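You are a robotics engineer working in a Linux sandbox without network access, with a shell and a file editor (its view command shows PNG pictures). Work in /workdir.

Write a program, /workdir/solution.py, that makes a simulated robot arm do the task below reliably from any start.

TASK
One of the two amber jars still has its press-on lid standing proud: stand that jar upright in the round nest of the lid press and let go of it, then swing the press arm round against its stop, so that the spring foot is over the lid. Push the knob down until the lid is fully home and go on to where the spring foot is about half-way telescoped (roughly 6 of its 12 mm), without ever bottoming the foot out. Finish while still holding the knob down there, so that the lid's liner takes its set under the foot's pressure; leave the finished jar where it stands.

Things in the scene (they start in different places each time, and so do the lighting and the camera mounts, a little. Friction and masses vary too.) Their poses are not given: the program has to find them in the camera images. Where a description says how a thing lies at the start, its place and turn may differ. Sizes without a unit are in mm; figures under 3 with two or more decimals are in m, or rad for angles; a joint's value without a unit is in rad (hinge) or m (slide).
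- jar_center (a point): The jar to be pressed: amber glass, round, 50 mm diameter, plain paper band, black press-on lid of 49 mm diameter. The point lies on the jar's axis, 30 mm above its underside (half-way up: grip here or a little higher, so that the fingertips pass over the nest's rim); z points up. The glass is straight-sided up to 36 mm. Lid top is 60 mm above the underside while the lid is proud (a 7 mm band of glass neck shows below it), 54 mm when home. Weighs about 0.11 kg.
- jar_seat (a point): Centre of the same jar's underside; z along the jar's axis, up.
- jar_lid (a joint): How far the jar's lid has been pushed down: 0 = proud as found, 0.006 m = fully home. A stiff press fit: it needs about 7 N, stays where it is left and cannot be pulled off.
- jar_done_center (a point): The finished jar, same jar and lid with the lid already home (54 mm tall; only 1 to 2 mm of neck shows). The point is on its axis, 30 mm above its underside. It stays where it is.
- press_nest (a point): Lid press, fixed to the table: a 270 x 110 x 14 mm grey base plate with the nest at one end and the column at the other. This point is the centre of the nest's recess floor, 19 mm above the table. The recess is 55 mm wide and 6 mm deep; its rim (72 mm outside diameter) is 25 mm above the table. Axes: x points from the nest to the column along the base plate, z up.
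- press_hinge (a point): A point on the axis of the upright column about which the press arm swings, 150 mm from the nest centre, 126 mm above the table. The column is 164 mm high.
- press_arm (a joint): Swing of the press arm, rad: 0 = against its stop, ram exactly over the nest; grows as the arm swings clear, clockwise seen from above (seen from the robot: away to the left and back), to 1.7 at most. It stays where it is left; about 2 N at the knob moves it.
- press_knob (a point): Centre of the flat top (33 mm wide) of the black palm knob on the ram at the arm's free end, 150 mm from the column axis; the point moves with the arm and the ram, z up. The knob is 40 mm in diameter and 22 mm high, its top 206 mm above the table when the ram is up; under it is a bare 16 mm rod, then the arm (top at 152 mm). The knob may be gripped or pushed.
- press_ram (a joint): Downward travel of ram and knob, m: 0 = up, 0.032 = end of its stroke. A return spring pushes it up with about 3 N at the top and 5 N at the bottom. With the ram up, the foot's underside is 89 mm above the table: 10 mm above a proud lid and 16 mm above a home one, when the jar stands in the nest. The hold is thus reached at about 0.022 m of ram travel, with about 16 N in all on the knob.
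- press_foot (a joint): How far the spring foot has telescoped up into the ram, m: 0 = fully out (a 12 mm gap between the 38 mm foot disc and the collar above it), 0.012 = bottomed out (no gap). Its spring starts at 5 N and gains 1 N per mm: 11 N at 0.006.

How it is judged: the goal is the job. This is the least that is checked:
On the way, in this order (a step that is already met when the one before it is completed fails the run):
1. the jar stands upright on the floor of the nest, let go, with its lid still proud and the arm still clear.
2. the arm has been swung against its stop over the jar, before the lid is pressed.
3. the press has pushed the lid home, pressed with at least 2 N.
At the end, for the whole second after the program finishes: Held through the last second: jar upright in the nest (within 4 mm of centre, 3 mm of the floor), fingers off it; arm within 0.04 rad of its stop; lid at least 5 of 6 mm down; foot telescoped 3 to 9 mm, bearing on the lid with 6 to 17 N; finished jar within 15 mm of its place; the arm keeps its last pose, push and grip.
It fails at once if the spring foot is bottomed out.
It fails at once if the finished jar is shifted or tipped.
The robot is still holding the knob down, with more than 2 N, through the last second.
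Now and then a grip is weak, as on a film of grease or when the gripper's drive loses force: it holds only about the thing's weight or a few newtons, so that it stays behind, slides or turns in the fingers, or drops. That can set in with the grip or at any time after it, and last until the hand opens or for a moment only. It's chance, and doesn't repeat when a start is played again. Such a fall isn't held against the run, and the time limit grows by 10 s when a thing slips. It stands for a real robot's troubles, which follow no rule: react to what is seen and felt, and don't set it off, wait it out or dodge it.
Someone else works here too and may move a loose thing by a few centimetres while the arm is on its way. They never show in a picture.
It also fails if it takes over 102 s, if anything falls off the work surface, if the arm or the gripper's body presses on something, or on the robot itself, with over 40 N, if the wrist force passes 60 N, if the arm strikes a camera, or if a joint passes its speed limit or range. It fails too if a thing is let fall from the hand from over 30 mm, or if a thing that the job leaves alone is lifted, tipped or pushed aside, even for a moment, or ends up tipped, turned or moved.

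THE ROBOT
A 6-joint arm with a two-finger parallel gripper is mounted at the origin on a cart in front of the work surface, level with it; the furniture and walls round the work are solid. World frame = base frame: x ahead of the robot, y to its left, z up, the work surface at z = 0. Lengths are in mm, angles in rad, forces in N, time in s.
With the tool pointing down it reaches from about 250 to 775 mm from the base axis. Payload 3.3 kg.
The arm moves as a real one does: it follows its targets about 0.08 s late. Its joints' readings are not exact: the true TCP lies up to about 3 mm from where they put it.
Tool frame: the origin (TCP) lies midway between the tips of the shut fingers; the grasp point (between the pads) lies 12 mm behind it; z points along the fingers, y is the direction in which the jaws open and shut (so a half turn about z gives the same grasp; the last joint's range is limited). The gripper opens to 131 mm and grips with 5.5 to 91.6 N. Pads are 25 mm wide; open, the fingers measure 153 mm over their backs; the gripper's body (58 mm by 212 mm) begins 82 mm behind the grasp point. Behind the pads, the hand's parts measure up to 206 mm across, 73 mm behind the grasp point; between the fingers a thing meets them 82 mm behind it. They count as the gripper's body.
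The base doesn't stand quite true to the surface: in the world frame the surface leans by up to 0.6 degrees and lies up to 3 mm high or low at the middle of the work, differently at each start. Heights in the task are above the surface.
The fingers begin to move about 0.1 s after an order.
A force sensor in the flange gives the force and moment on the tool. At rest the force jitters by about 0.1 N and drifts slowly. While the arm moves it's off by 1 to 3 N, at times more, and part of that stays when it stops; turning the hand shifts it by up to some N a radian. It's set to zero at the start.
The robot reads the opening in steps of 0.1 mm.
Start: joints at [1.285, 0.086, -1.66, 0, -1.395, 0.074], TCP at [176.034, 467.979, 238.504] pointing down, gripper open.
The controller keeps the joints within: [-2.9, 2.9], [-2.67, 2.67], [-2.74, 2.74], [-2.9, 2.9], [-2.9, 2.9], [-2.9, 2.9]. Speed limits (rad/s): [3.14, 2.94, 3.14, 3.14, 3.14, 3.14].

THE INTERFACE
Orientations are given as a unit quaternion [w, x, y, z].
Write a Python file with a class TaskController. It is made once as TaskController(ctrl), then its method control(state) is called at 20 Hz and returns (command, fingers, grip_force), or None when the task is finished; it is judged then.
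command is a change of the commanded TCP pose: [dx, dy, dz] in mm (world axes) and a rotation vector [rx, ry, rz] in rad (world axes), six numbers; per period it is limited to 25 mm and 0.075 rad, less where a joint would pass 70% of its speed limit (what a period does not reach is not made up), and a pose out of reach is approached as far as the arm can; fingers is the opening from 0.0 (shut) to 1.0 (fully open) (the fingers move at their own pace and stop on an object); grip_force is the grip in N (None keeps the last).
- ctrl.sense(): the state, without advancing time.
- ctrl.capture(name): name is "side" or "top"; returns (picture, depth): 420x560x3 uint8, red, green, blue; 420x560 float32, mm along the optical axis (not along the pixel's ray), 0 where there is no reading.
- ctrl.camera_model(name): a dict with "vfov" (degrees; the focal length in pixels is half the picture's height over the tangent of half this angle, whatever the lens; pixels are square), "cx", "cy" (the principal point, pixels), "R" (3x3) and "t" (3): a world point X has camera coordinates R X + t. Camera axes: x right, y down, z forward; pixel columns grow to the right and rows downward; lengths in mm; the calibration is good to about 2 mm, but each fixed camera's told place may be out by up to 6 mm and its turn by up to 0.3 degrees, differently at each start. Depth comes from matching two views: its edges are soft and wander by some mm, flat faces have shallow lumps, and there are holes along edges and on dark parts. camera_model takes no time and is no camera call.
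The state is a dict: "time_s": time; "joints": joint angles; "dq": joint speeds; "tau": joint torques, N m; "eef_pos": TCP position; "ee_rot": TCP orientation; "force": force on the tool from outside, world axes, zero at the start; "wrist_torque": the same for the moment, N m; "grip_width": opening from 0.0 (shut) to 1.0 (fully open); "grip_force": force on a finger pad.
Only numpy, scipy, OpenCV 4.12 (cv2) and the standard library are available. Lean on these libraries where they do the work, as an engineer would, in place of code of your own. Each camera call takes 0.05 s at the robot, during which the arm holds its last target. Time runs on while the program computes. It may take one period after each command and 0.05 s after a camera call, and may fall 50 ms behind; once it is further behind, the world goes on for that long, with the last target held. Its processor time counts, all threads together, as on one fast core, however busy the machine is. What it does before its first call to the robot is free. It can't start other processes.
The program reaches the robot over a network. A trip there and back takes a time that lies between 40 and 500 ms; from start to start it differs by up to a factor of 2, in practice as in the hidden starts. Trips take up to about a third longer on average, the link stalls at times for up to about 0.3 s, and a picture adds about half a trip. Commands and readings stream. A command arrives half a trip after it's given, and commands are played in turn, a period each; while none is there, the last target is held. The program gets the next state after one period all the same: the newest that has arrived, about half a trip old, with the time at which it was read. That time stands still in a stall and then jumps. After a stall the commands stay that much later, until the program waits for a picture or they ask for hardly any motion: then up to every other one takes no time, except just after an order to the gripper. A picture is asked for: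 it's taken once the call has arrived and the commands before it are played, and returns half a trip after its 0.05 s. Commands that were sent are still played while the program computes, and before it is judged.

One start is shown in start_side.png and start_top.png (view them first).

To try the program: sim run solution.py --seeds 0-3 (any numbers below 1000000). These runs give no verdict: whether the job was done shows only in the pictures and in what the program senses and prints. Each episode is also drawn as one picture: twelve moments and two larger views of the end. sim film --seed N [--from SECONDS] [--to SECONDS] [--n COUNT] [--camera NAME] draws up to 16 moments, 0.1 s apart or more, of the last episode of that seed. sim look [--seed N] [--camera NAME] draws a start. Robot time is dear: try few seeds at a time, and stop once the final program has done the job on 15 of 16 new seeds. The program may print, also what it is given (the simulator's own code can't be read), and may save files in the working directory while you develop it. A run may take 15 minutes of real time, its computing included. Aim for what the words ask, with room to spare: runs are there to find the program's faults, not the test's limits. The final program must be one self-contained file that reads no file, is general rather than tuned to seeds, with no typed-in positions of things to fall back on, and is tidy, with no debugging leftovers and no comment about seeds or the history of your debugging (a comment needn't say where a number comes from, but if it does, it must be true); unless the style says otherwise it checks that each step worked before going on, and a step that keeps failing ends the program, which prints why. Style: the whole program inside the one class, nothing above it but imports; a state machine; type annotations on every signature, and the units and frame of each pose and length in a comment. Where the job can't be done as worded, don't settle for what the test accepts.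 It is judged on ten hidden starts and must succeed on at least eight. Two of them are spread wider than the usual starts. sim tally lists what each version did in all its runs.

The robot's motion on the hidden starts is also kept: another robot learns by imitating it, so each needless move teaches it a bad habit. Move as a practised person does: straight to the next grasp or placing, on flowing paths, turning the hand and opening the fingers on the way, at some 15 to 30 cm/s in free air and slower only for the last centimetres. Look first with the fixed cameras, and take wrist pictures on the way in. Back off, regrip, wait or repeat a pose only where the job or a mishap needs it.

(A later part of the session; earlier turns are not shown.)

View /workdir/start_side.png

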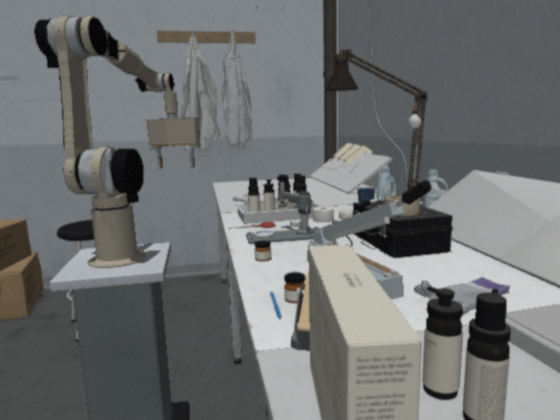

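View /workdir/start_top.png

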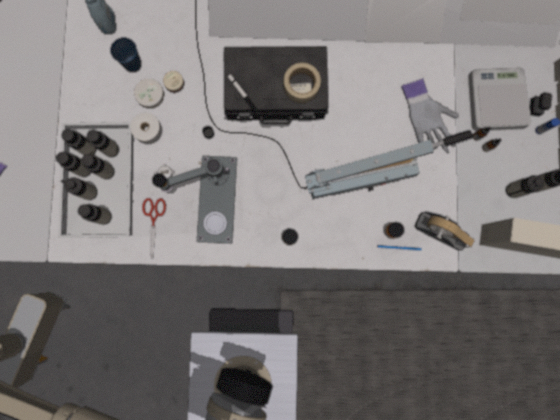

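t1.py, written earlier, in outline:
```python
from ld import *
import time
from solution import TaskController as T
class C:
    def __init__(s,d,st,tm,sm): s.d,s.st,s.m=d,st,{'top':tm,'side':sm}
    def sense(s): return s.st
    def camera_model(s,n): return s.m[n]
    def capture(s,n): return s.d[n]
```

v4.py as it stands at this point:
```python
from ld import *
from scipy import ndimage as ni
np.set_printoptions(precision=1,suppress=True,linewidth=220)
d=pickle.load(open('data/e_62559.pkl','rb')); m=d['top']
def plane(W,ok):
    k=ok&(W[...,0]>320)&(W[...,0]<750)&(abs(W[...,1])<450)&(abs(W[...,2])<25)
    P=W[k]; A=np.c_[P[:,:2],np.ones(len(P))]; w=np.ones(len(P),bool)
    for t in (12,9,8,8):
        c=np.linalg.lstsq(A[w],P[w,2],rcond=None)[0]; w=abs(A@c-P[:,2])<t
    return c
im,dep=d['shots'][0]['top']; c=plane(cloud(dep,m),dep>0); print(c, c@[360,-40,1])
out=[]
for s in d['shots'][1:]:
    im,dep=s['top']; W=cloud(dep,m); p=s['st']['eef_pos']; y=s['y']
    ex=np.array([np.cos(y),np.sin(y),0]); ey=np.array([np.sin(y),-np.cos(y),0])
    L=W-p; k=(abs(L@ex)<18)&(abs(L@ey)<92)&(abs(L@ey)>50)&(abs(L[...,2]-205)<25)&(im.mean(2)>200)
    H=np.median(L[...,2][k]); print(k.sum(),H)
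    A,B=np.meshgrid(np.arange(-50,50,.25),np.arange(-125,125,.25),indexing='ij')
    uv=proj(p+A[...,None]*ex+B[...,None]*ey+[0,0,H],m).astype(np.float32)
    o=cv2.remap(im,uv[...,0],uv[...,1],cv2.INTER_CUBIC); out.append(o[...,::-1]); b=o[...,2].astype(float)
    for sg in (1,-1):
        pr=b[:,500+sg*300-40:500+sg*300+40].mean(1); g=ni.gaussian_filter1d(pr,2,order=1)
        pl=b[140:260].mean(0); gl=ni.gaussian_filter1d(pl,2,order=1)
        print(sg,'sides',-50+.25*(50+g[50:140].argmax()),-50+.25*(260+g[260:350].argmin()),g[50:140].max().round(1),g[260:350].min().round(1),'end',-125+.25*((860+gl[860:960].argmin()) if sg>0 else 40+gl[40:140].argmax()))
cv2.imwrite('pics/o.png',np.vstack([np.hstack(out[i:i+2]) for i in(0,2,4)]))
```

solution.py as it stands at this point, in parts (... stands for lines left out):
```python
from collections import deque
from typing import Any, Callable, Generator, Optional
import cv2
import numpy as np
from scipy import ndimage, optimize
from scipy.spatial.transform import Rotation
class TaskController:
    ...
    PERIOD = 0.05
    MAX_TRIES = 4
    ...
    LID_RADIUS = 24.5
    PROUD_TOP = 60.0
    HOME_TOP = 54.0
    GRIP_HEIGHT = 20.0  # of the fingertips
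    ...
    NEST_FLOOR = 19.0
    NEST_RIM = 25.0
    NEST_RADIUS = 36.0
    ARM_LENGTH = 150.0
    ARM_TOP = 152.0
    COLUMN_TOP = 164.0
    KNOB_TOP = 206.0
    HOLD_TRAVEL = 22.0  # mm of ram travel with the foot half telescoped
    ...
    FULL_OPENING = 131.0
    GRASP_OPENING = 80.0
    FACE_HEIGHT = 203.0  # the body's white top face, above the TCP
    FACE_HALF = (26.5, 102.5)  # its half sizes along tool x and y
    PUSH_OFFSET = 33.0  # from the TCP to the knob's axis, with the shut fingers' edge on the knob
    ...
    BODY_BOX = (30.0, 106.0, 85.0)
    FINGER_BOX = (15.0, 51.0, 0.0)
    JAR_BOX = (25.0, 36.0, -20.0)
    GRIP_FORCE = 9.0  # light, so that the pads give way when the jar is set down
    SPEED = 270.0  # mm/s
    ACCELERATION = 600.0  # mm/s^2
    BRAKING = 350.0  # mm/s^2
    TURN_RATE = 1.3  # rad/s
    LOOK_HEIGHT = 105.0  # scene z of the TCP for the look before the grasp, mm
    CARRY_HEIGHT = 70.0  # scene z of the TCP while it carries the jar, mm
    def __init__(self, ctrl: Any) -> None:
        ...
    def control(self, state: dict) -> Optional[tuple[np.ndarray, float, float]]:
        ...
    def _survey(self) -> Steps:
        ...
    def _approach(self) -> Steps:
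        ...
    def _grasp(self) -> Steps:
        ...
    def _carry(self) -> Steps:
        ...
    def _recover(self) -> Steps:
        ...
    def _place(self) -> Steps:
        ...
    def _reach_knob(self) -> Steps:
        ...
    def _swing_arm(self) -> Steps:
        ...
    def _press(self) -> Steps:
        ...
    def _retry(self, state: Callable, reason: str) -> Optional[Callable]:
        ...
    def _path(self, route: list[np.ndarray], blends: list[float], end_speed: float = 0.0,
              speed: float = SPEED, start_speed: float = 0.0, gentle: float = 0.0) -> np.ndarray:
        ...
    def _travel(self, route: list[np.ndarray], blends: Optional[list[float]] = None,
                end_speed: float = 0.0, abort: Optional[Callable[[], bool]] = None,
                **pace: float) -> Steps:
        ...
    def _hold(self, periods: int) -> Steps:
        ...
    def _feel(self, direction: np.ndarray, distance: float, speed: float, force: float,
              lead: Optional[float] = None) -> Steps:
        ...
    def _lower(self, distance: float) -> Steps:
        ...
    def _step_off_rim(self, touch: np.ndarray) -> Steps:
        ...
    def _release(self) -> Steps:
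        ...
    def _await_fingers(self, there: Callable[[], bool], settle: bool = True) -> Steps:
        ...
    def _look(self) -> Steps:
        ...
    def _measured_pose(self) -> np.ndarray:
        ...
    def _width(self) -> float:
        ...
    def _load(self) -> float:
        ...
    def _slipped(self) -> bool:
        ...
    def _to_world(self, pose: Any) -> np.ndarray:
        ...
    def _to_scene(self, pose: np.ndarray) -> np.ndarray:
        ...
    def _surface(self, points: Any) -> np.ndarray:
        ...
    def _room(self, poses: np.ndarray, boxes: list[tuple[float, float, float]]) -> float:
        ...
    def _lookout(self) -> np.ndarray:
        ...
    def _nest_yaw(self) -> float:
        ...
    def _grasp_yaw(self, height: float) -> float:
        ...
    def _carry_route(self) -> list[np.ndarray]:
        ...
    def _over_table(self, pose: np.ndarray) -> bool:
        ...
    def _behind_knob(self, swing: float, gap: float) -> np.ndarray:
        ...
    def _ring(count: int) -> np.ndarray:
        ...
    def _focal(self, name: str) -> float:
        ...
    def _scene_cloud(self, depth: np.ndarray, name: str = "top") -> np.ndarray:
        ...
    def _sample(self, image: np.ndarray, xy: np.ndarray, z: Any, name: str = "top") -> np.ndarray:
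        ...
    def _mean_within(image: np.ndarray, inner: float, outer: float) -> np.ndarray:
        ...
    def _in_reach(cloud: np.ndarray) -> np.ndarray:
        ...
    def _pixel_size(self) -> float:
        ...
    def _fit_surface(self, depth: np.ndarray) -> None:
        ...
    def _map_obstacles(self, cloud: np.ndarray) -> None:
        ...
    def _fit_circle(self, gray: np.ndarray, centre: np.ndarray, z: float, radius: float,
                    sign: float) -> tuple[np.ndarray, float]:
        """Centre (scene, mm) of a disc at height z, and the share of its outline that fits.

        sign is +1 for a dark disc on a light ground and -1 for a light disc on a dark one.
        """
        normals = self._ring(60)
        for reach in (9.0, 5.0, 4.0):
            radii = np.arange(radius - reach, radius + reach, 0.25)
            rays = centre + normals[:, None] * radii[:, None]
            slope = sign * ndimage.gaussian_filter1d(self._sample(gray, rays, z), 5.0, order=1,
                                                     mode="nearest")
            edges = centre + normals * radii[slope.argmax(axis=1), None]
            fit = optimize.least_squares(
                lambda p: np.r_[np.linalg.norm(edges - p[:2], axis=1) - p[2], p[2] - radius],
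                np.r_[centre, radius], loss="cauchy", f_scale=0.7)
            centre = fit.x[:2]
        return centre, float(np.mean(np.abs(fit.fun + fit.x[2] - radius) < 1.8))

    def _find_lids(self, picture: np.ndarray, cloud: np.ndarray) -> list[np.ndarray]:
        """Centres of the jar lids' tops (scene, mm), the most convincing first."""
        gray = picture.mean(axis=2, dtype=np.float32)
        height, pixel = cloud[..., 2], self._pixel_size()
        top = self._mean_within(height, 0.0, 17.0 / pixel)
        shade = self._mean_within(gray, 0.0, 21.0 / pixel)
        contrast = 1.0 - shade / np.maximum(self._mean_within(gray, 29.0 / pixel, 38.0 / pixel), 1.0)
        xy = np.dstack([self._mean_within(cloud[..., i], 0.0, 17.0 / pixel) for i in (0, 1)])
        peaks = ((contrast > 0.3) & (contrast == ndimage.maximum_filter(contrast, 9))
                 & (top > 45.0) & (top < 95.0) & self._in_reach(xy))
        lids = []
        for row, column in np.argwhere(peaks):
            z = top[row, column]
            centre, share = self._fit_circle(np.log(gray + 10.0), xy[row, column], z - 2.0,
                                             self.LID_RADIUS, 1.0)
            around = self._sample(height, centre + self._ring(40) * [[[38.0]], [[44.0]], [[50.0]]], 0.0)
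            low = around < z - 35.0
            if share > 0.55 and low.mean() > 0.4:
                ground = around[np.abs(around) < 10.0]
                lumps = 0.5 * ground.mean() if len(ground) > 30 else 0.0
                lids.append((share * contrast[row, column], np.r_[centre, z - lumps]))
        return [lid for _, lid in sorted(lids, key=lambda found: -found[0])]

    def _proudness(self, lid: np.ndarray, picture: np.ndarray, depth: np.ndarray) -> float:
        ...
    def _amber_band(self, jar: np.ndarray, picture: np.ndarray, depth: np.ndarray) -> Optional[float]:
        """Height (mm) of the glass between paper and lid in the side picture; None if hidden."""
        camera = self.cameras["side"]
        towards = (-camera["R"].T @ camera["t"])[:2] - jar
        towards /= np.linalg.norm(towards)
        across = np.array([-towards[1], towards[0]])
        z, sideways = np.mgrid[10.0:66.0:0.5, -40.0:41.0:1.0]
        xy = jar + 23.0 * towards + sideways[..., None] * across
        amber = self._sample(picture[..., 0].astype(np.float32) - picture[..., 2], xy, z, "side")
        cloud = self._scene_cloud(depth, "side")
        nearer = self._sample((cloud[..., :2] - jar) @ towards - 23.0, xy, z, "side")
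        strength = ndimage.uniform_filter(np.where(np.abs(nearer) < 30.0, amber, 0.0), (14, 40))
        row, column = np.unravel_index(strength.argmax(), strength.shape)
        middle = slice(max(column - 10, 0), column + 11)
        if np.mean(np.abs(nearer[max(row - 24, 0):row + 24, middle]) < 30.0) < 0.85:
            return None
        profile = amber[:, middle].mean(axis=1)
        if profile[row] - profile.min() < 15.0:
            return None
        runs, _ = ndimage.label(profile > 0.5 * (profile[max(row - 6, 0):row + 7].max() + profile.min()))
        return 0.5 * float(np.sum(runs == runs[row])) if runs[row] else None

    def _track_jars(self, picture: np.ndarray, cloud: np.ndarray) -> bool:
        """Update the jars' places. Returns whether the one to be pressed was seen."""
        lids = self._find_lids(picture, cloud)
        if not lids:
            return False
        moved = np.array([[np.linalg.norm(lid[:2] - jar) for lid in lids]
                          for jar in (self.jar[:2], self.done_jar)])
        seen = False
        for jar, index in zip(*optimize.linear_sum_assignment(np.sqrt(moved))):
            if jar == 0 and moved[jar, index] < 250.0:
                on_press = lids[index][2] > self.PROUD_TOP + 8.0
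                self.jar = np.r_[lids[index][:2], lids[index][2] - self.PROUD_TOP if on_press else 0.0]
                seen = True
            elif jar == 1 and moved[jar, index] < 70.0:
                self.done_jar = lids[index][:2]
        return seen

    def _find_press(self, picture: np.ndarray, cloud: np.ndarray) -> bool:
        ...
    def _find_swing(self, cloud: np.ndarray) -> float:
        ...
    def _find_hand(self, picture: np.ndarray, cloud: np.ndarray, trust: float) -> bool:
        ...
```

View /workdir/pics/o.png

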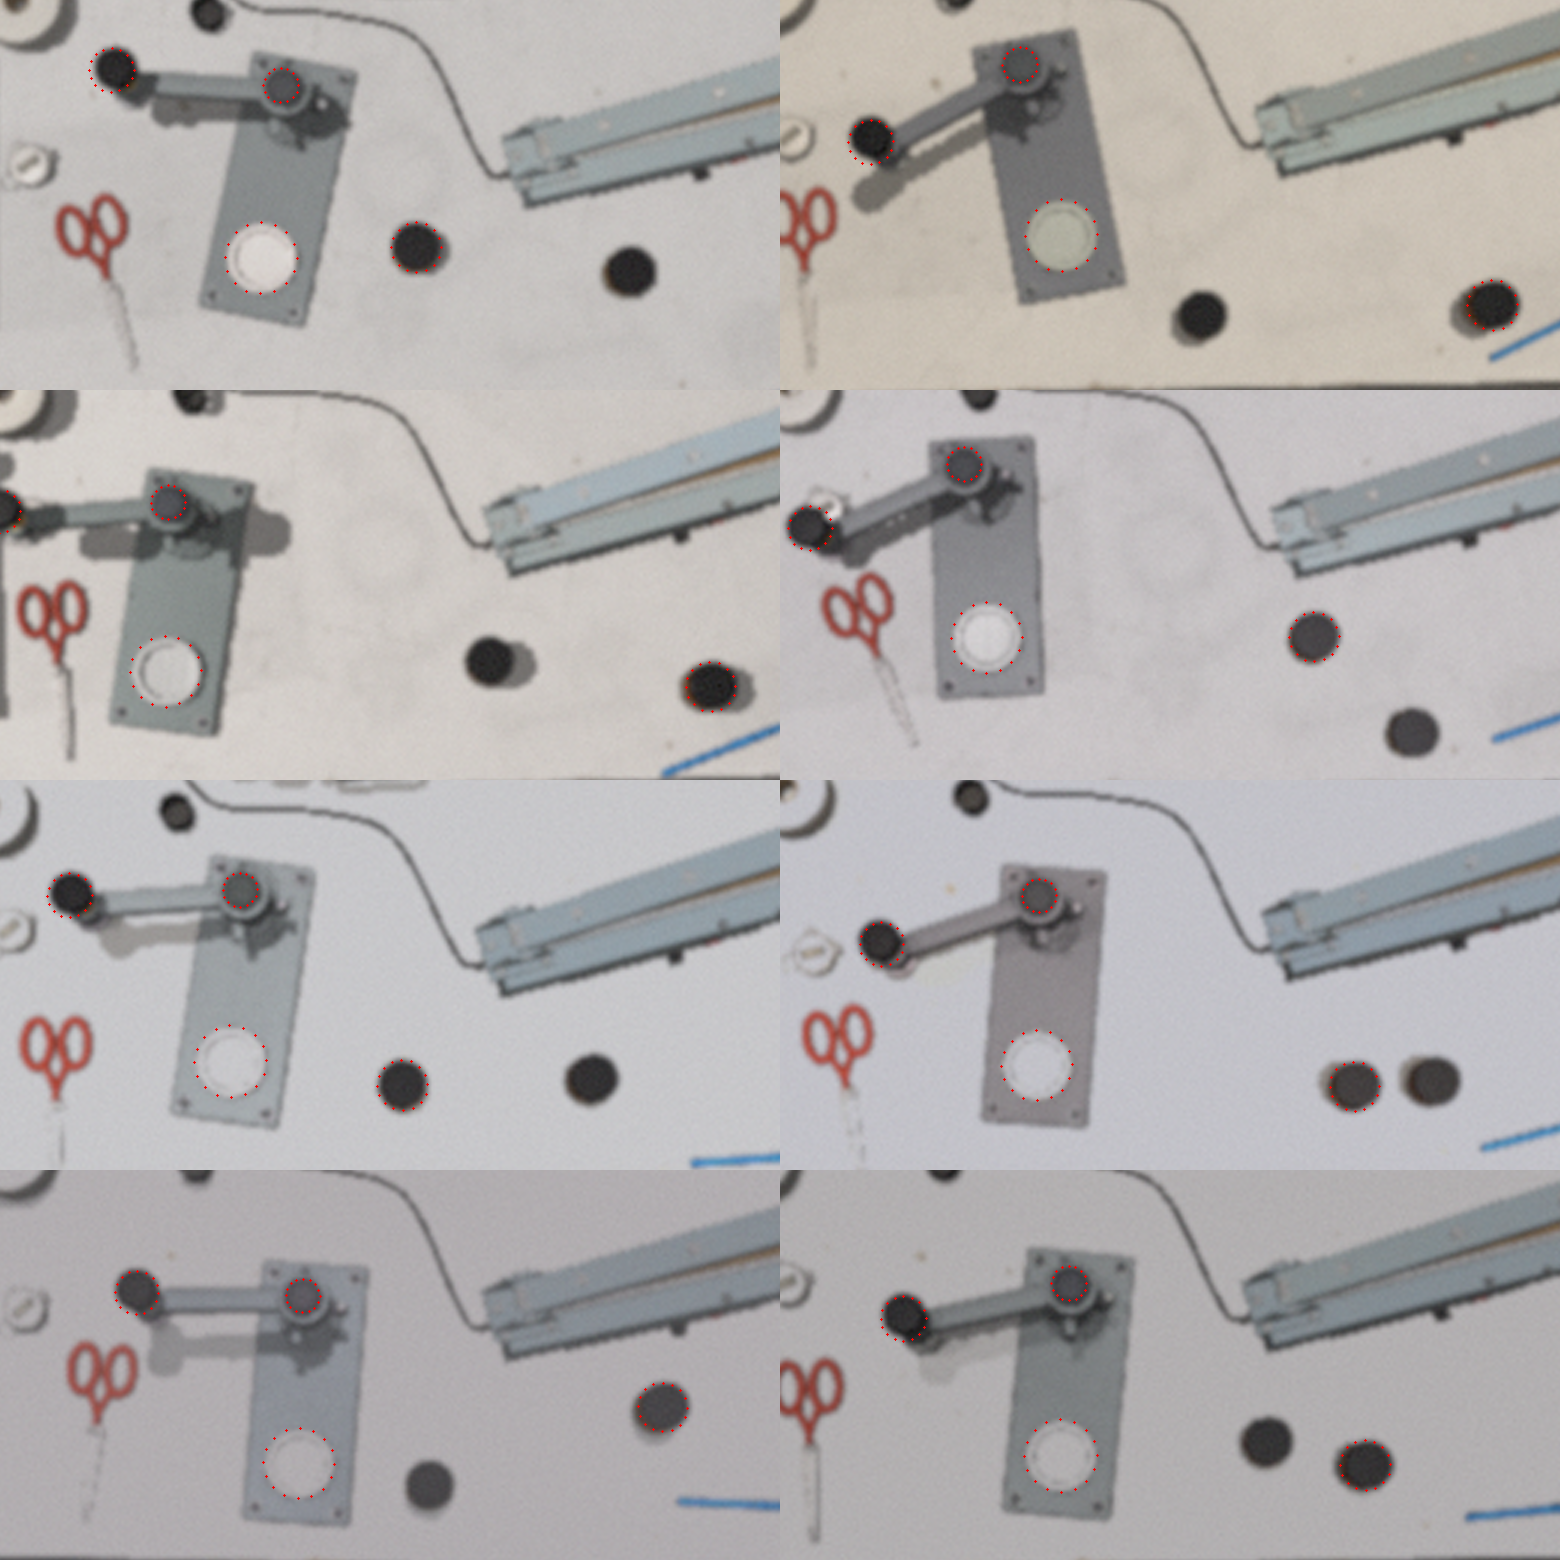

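```bash
cd /workdir; cat > t2.py <<'E'
from t1 import *
from scipy import ndimage
D=load()
d=D[1]; t=T(C(None,d['st'],d['top_m'],d['side_m'])); pic,dep=d['top'][0]; t._fit_surface(dep); cl=t._scene_cloud(dep)
g=pic.mean(2,dtype=np.float32)
print(t._fit_circle(np.log(g+10),np.array([417,-105.]),51,24.5,1)); px=t._pixel_size()
con=1-t._mean_within(g,0,21/px)/t._mean_within(g,29/px,38/px); u,v=proj([417,-105,55],d['top_m']).astype(int)
print((con[v-3:v+4,u-3:u+4]*100), t._mean_within(cl[...,2],0,17/px)[v-3:v+4,u-3:u+4])
ims=[]
for i,d in D.items():
    t=T(C(None,d['st'],d['top_m'],d['side_m'])); pic,dep=d['top'][1]; t._fit_surface(dep); cl=t._scene_cloud(dep)
    for l in sorted(t._find_lids(pic,cl)[:2],key=lambda l:l[2]):
        jar=l[:2]; sp,sd=d['side'][0]; cam=t.cameras['side']
        tw=(-cam['R'].T@cam['t'])[:2]-jar; tw/=np.linalg.norm(tw); ac=np.array([-tw[1],tw[0]])
        z,s=np.mgrid[-15:85:.5,-40:41:1.]; xy=jar+23*tw+s[...,None]*ac
        I=np.dstack([t._sample(sp[...,k].astype(np.float32),xy,z,'side') for k in range(3)])
        N=t._sample((t._scene_cloud(sd,'side')[...,:2]-jar)@tw-23,xy,z,'side')
        am=ndimage.uniform_filter(np.where(abs(N)<30,I[...,0]-I[...,2],0),(14,40)); r,c=np.unravel_index(am.argmax(),am.shape)
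        P=I[:,c-10:c+11].mean(1); o=np.full((400,130,3),255,np.uint8)
        for k,col in enumerate([(0,0,255),(0,160,0),(255,0,0)]): cv2.polylines(o,[np.c_[P[:,k]*.8,399-np.arange(200)*2].astype(np.int32)],False,col)
        cv2.putText(o,'%d %.0f'%(i,l[2]),(50,390),0,.5,(0,0,0))
        nn=cv2.applyColorMap(np.nan_to_num(np.clip(N*2+128,0,255)).astype(np.uint8),cv2.COLORMAP_TURBO)
        ims.append(np.hstack([cv2.resize(I[::-1,:,::-1].astype(np.uint8),(200,400)),cv2.resize(nn[::-1],(110,400)),o]))
cv2.imwrite('pics/o.png',np.vstack([np.hstack(ims[i:i+4]) for i in(0,4,8,12)]))
E
OMP_NUM_THREADS=1 python3 t2.py
```

View /workdir/pics/o.png

```text
(array([ 416.6, -105.6]), 0.4262295081967213)
[[38.8 45.3 50.8 54.5 56.1 55.3 52.2]
 [46.4 53.9 60.  64.1 65.6 64.5 60.7]
 [53.4 61.3 67.5 71.4 72.7 71.3 67.1]
 [58.8 66.6 72.4 75.8 76.7 75.1 70.6]
 [62.  69.3 74.4 77.2 77.7 75.8 71. ]
 [62.6 69.4 73.9 76.2 76.2 73.8 68.7]
 [61.2 67.2 71.  72.7 72.2 69.2 63.6]] [[38.3 42.3 45.6 48.3 49.7 49.2 47. ]
 [41.6 45.8 48.6 50.3 50.9 50.7 49.3]
 [43.9 47.7 50.2 51.2 51.6 51.7 50.3]
 [45.2 48.8 50.9 51.6 51.9 51.8 50.8]
 [45.4 48.9 50.8 51.5 51.8 51.8 50.7]
 [44.  48.1 50.3 51.2 51.7 51.3 49.8]
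 [41.8 46.  48.7 50.3 50.8 50.1 48.3]]
```

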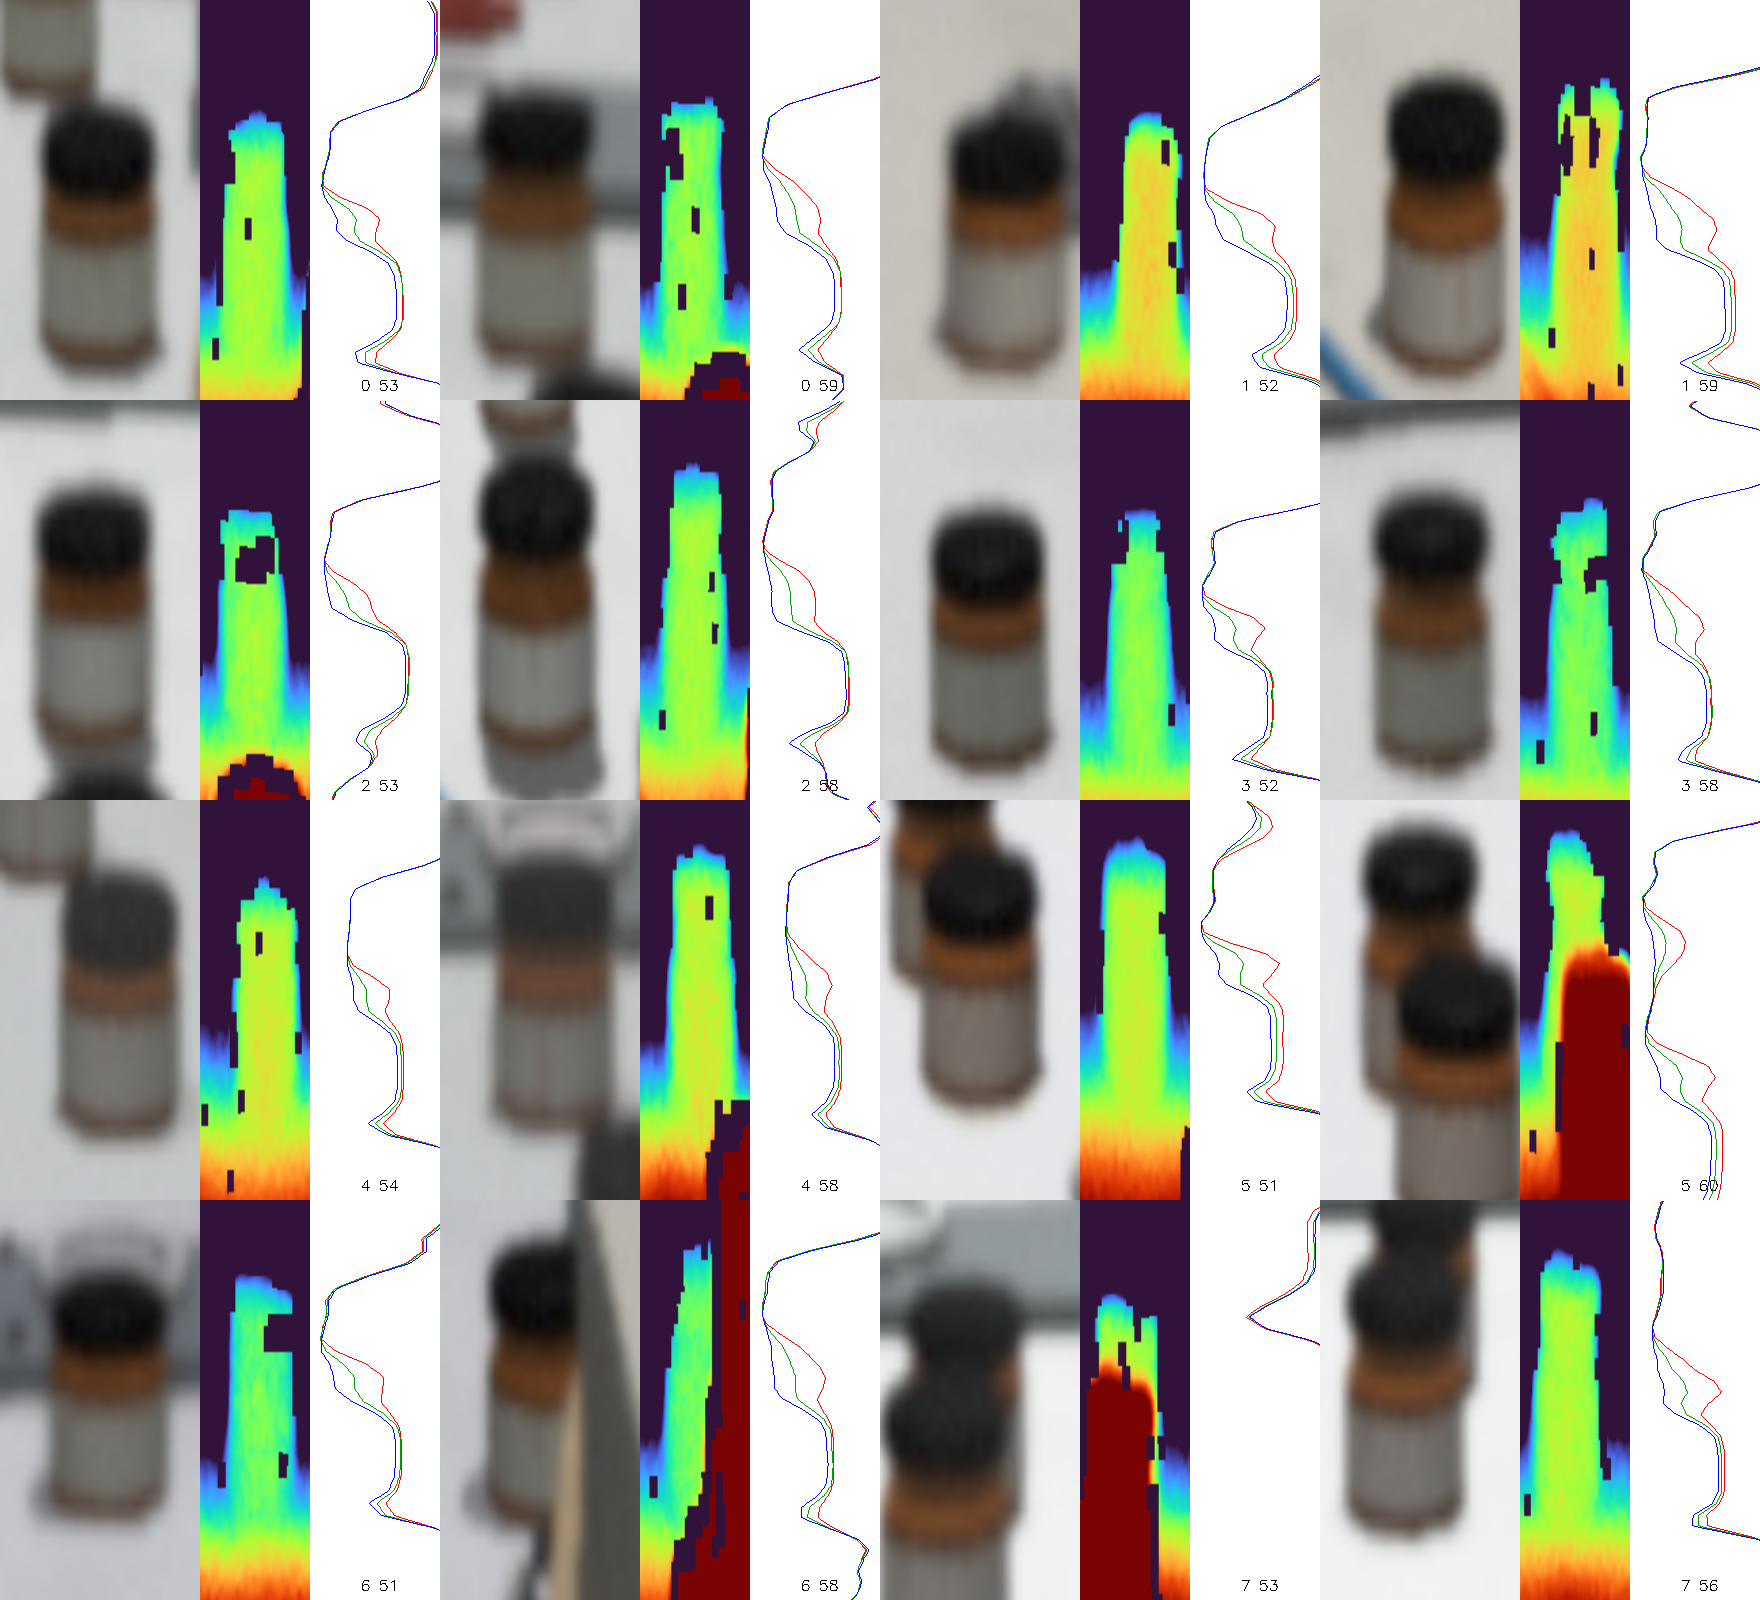

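```bash
cd /workdir; python3 - <<'E'
s=open('solution.py').read()
def rep(a,b):
    global s
    assert s.count(a)==1,a
    s=s.replace(a,b)
rep("""        return centre, float(np.mean(np.abs(fit.fun + fit.x[2] - radius) < 1.8))""",
"""        return centre, float(np.mean(np.abs(fit.fun) < 1.8) * (abs(fit.x[2] - radius) < 3.5))""")
rep("""        peaks = ((contrast > 0.3) & (contrast == ndimage.maximum_filter(contrast, 9))
                 & (top > 45.0) & (top < 95.0) & self._in_reach(xy))
""","""        flat = self._mean_within(height ** 2, 0.0, 17.0 / pixel) - top ** 2 < 9.0 ** 2
        peaks = ((contrast > 0.3) & (contrast == ndimage.maximum_filter(contrast, 9))
                 & (top > 45.0) & (top < 95.0) & flat & self._in_reach(xy))
""")
rep("np.log(gray + 10.0), xy[row, column]","np.sqrt(gray), xy[row, column]")
rep("share > 0.55 and","share > 0.5 and")
a=s.index("        z, sideways = np.mgrid"); b=s.index("    def _track_jars")
s=s[:a]+'''        step = 0.25
        z, sideways = np.mgrid[0.0:80.0:step, -40.0:41.0:1.0]
        xy = jar + 23.0 * towards + sideways[..., None] * across
        red, blue = (self._sample(picture[..., i], xy, z, "side") for i in (0, 2))
        cloud = self._scene_cloud(depth, "side")
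        nearer = self._sample((cloud[..., :2] - jar) @ towards - 23.0, xy, z, "side")
        on_jar = (np.abs(nearer) < 30.0) & (np.abs(z - 40.0) < 22.0)
        strength = ndimage.uniform_filter(np.where(on_jar, red - blue, 0.0), (28, 40))
        row, column = np.unravel_index(strength.argmax(), strength.shape)
        middle = slice(max(column - 9, 0), column + 10)
        if not 60 <= row < len(z) - 80 or np.mean(nearer[row - 50:row + 50, middle] > 30.0) > 0.03:
            return None
        amber = (red - blue)[row:row + 80, middle].mean(axis=1)  # upwards, into the lid
        paper = blue[row - 60:row, middle].mean(axis=1)[::-1]  # downwards, into the paper
        if amber[0] - amber[-1] < 15.0 or paper[-1] - paper[0] < 10.0:
            return None
        up = np.argmax(amber < amber[-1] + 0.2 * (amber.max() - amber[-1]))
        down = np.argmax(paper > 0.5 * (paper[0] + paper[-1]))
        return float(step * (up + down))

'''+s[b:]
open('solution.py','w').write(s)
E
OMP_NUM_THREADS=1 python3 t1.py | sed 's/array//g'
```

```text
0.32s nest [510.2  70.5] hinge [657.3  41.2] sw 1.409 jar [517.6 -85. ] [(([ 494.8, -296.2,   52.2]), 14.75), (([517.6, -85. ,  58. ]), 19.5)] 2594
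0.31s nest [510.2  70.5] hinge [657.5  41.9] sw 1.419 jar [517.3 -85.3] [(([ 494.7, -295.9,   53.2]), 14.75), (([517.3, -85.3,  58.9]), 19.75)] 2636
0.31s nest [500.2  32.8] hinge [647.6  60.3] sw 1.241 jar [ 421.3 -389. ] [(([ 416.7, -105.7,   52.2]), 15.0), (([ 421.3, -389. ,   59. ]), 19.5)] 2635
0.31s nest [500.   32.8] hinge [647.5  60.2] sw 1.236 jar [ 421.2 -389.3] [(([ 416.6, -105.5,   52.5]), 15.0), (([ 421.2, -389.3,   59.2]), 19.5)] 2622
0.33s nest [476.8 159.3] hinge [624.3 131.9] sw 1.316 jar [ 443.2 -387.9] [(([ 475.1, -169. ,   53.2]), 14.0), (([ 443.2, -387.9,   57.8]), 19.5)] 2466
0.33s nest [476.9 159.3] hinge [624.5 132.9] sw 1.322 jar [ 442.8 -387.2] [(([ 475. , -169. ,   52.8]), 14.0), (([ 442.8, -387.2,   58.2]), 19.75)] 2513
0.33s nest [501.8 114.6] hinge [651.7 118.3] sw 1.151 jar [ 494.2 -214.7] [(([ 494.2, -214.7,   59.8]), 19.25), (([ 398.6, -310.9,   52.3]), 14.25)] 2554
0.31s nest [501.7 114.6] hinge [651.7 117.9] sw 1.145 jar [ 494.5 -214.8] [(([ 494.5, -214.8,   58.4]), 19.5), (([ 398.7, -310.9,   52.4]), 14.25)] 2546
0.31s nest [496.5  80.3] hinge [644.5  55.8] sw 1.365 jar [465.4 -90.6] [(([ 465.1, -276.7,   54.1]), 13.75), (([465.4, -90.6,  57.3]), 19.0)] 2719
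0.33s nest [496.5  80.2] hinge [644.4  54.8] sw 1.353 jar [465.2 -90.7] [(([ 465. , -276.5,   54.3]), 13.75), (([465.2, -90.7,  57.9]), 18.75)] 2719
0.35s nest [475.3  62.3] hinge [624.4  46.6] sw 1.128 jar [ 445.5 -257.6] [(([ 445.5, -257.6,   59.4]), None), (([ 448.8, -337.9,   51.8]), 14.0)] 2495
0.32s nest [475.5  62.3] hinge [624.6  46.1] sw 1.127 jar [ 445.2 -257.4] [(([ 448.9, -338. ,   51.5]), 14.0), (([ 445.2, -257.4,   60.3]), None)] 2491
0.32s nest [450.2   9.8] hinge [600.    1.6] sw 1.472 jar [ 512.8 -353.6] [(([ 429.6, -122.8,   49.8]), 15.5), (([ 512.8, -353.6,   58.7]), 19.5)] 2498
0.32s nest [450.1   9.9] hinge [599.9   2.3] sw 1.476 jar [ 513.2 -353.1] [(([ 429.5, -122.9,   51.3]), 15.25), (([ 513.2, -353.1,   58.2]), 19.25)] 2559
0.35s nest [460.8  13.4] hinge [609.6  -5.3] sw 1.212 jar [ 445.5 -286.5] [(([ 469.5, -190.5,   53.7]), None), (([ 445.5, -286.5,   56.6]), 19.25)] 2630
0.33s nest [460.8  13.4] hinge [609.9  -3.1] sw 1.215 jar [ 445.3 -286.3] [(([ 469.4, -190.6,   53.2]), None), (([ 445.3, -286.3,   55.7]), 19.0)] 2601
0.38s nest [501.8 114.6] hinge [651.7 118.3] sw 1.151 jar [ 494.2 -214.7] [(([ 494.2, -214.7,   59.8]), 19.5), (([ 398.6, -310.9,   52.3]), 14.25)] 2554
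True [-2.1  4.8 -7.1] 1.12 [([ 482. , -193.2,   58.5]), ([ 399. , -313.7,   52.9])] 0.047552891000000486 0.14358649200000073
True [-2.7  4.2 -8.5] 1.26 [] 0.0443349659999992 0.11820979700000045
True [-2.4  4.8 -7.3] 0.78 [([ 398.3, -310.4,   54.1])] 0.04516450499999891 0.12219463399999952
True [-2.6  4.  -5.9] 0.82 [([ 481.8, -193.2,   59.8]), ([ 398.5, -310.7,   52.3])] 0.04314219400000141 0.13397201999999986
True [-2.1  3.8 -6.2] 0.87 [([ 482. , -193.4,   57.7]), ([ 398.4, -310.5,   54.8])] 0.049595167999999745 0.1379586450000012
True [-2.9  5.3 -6.1] 0.68 [([ 398.7, -310.6,   54.1]), ([ 482. , -193.3,   60. ])] 0.04262295100000024 0.14125579799999954
```

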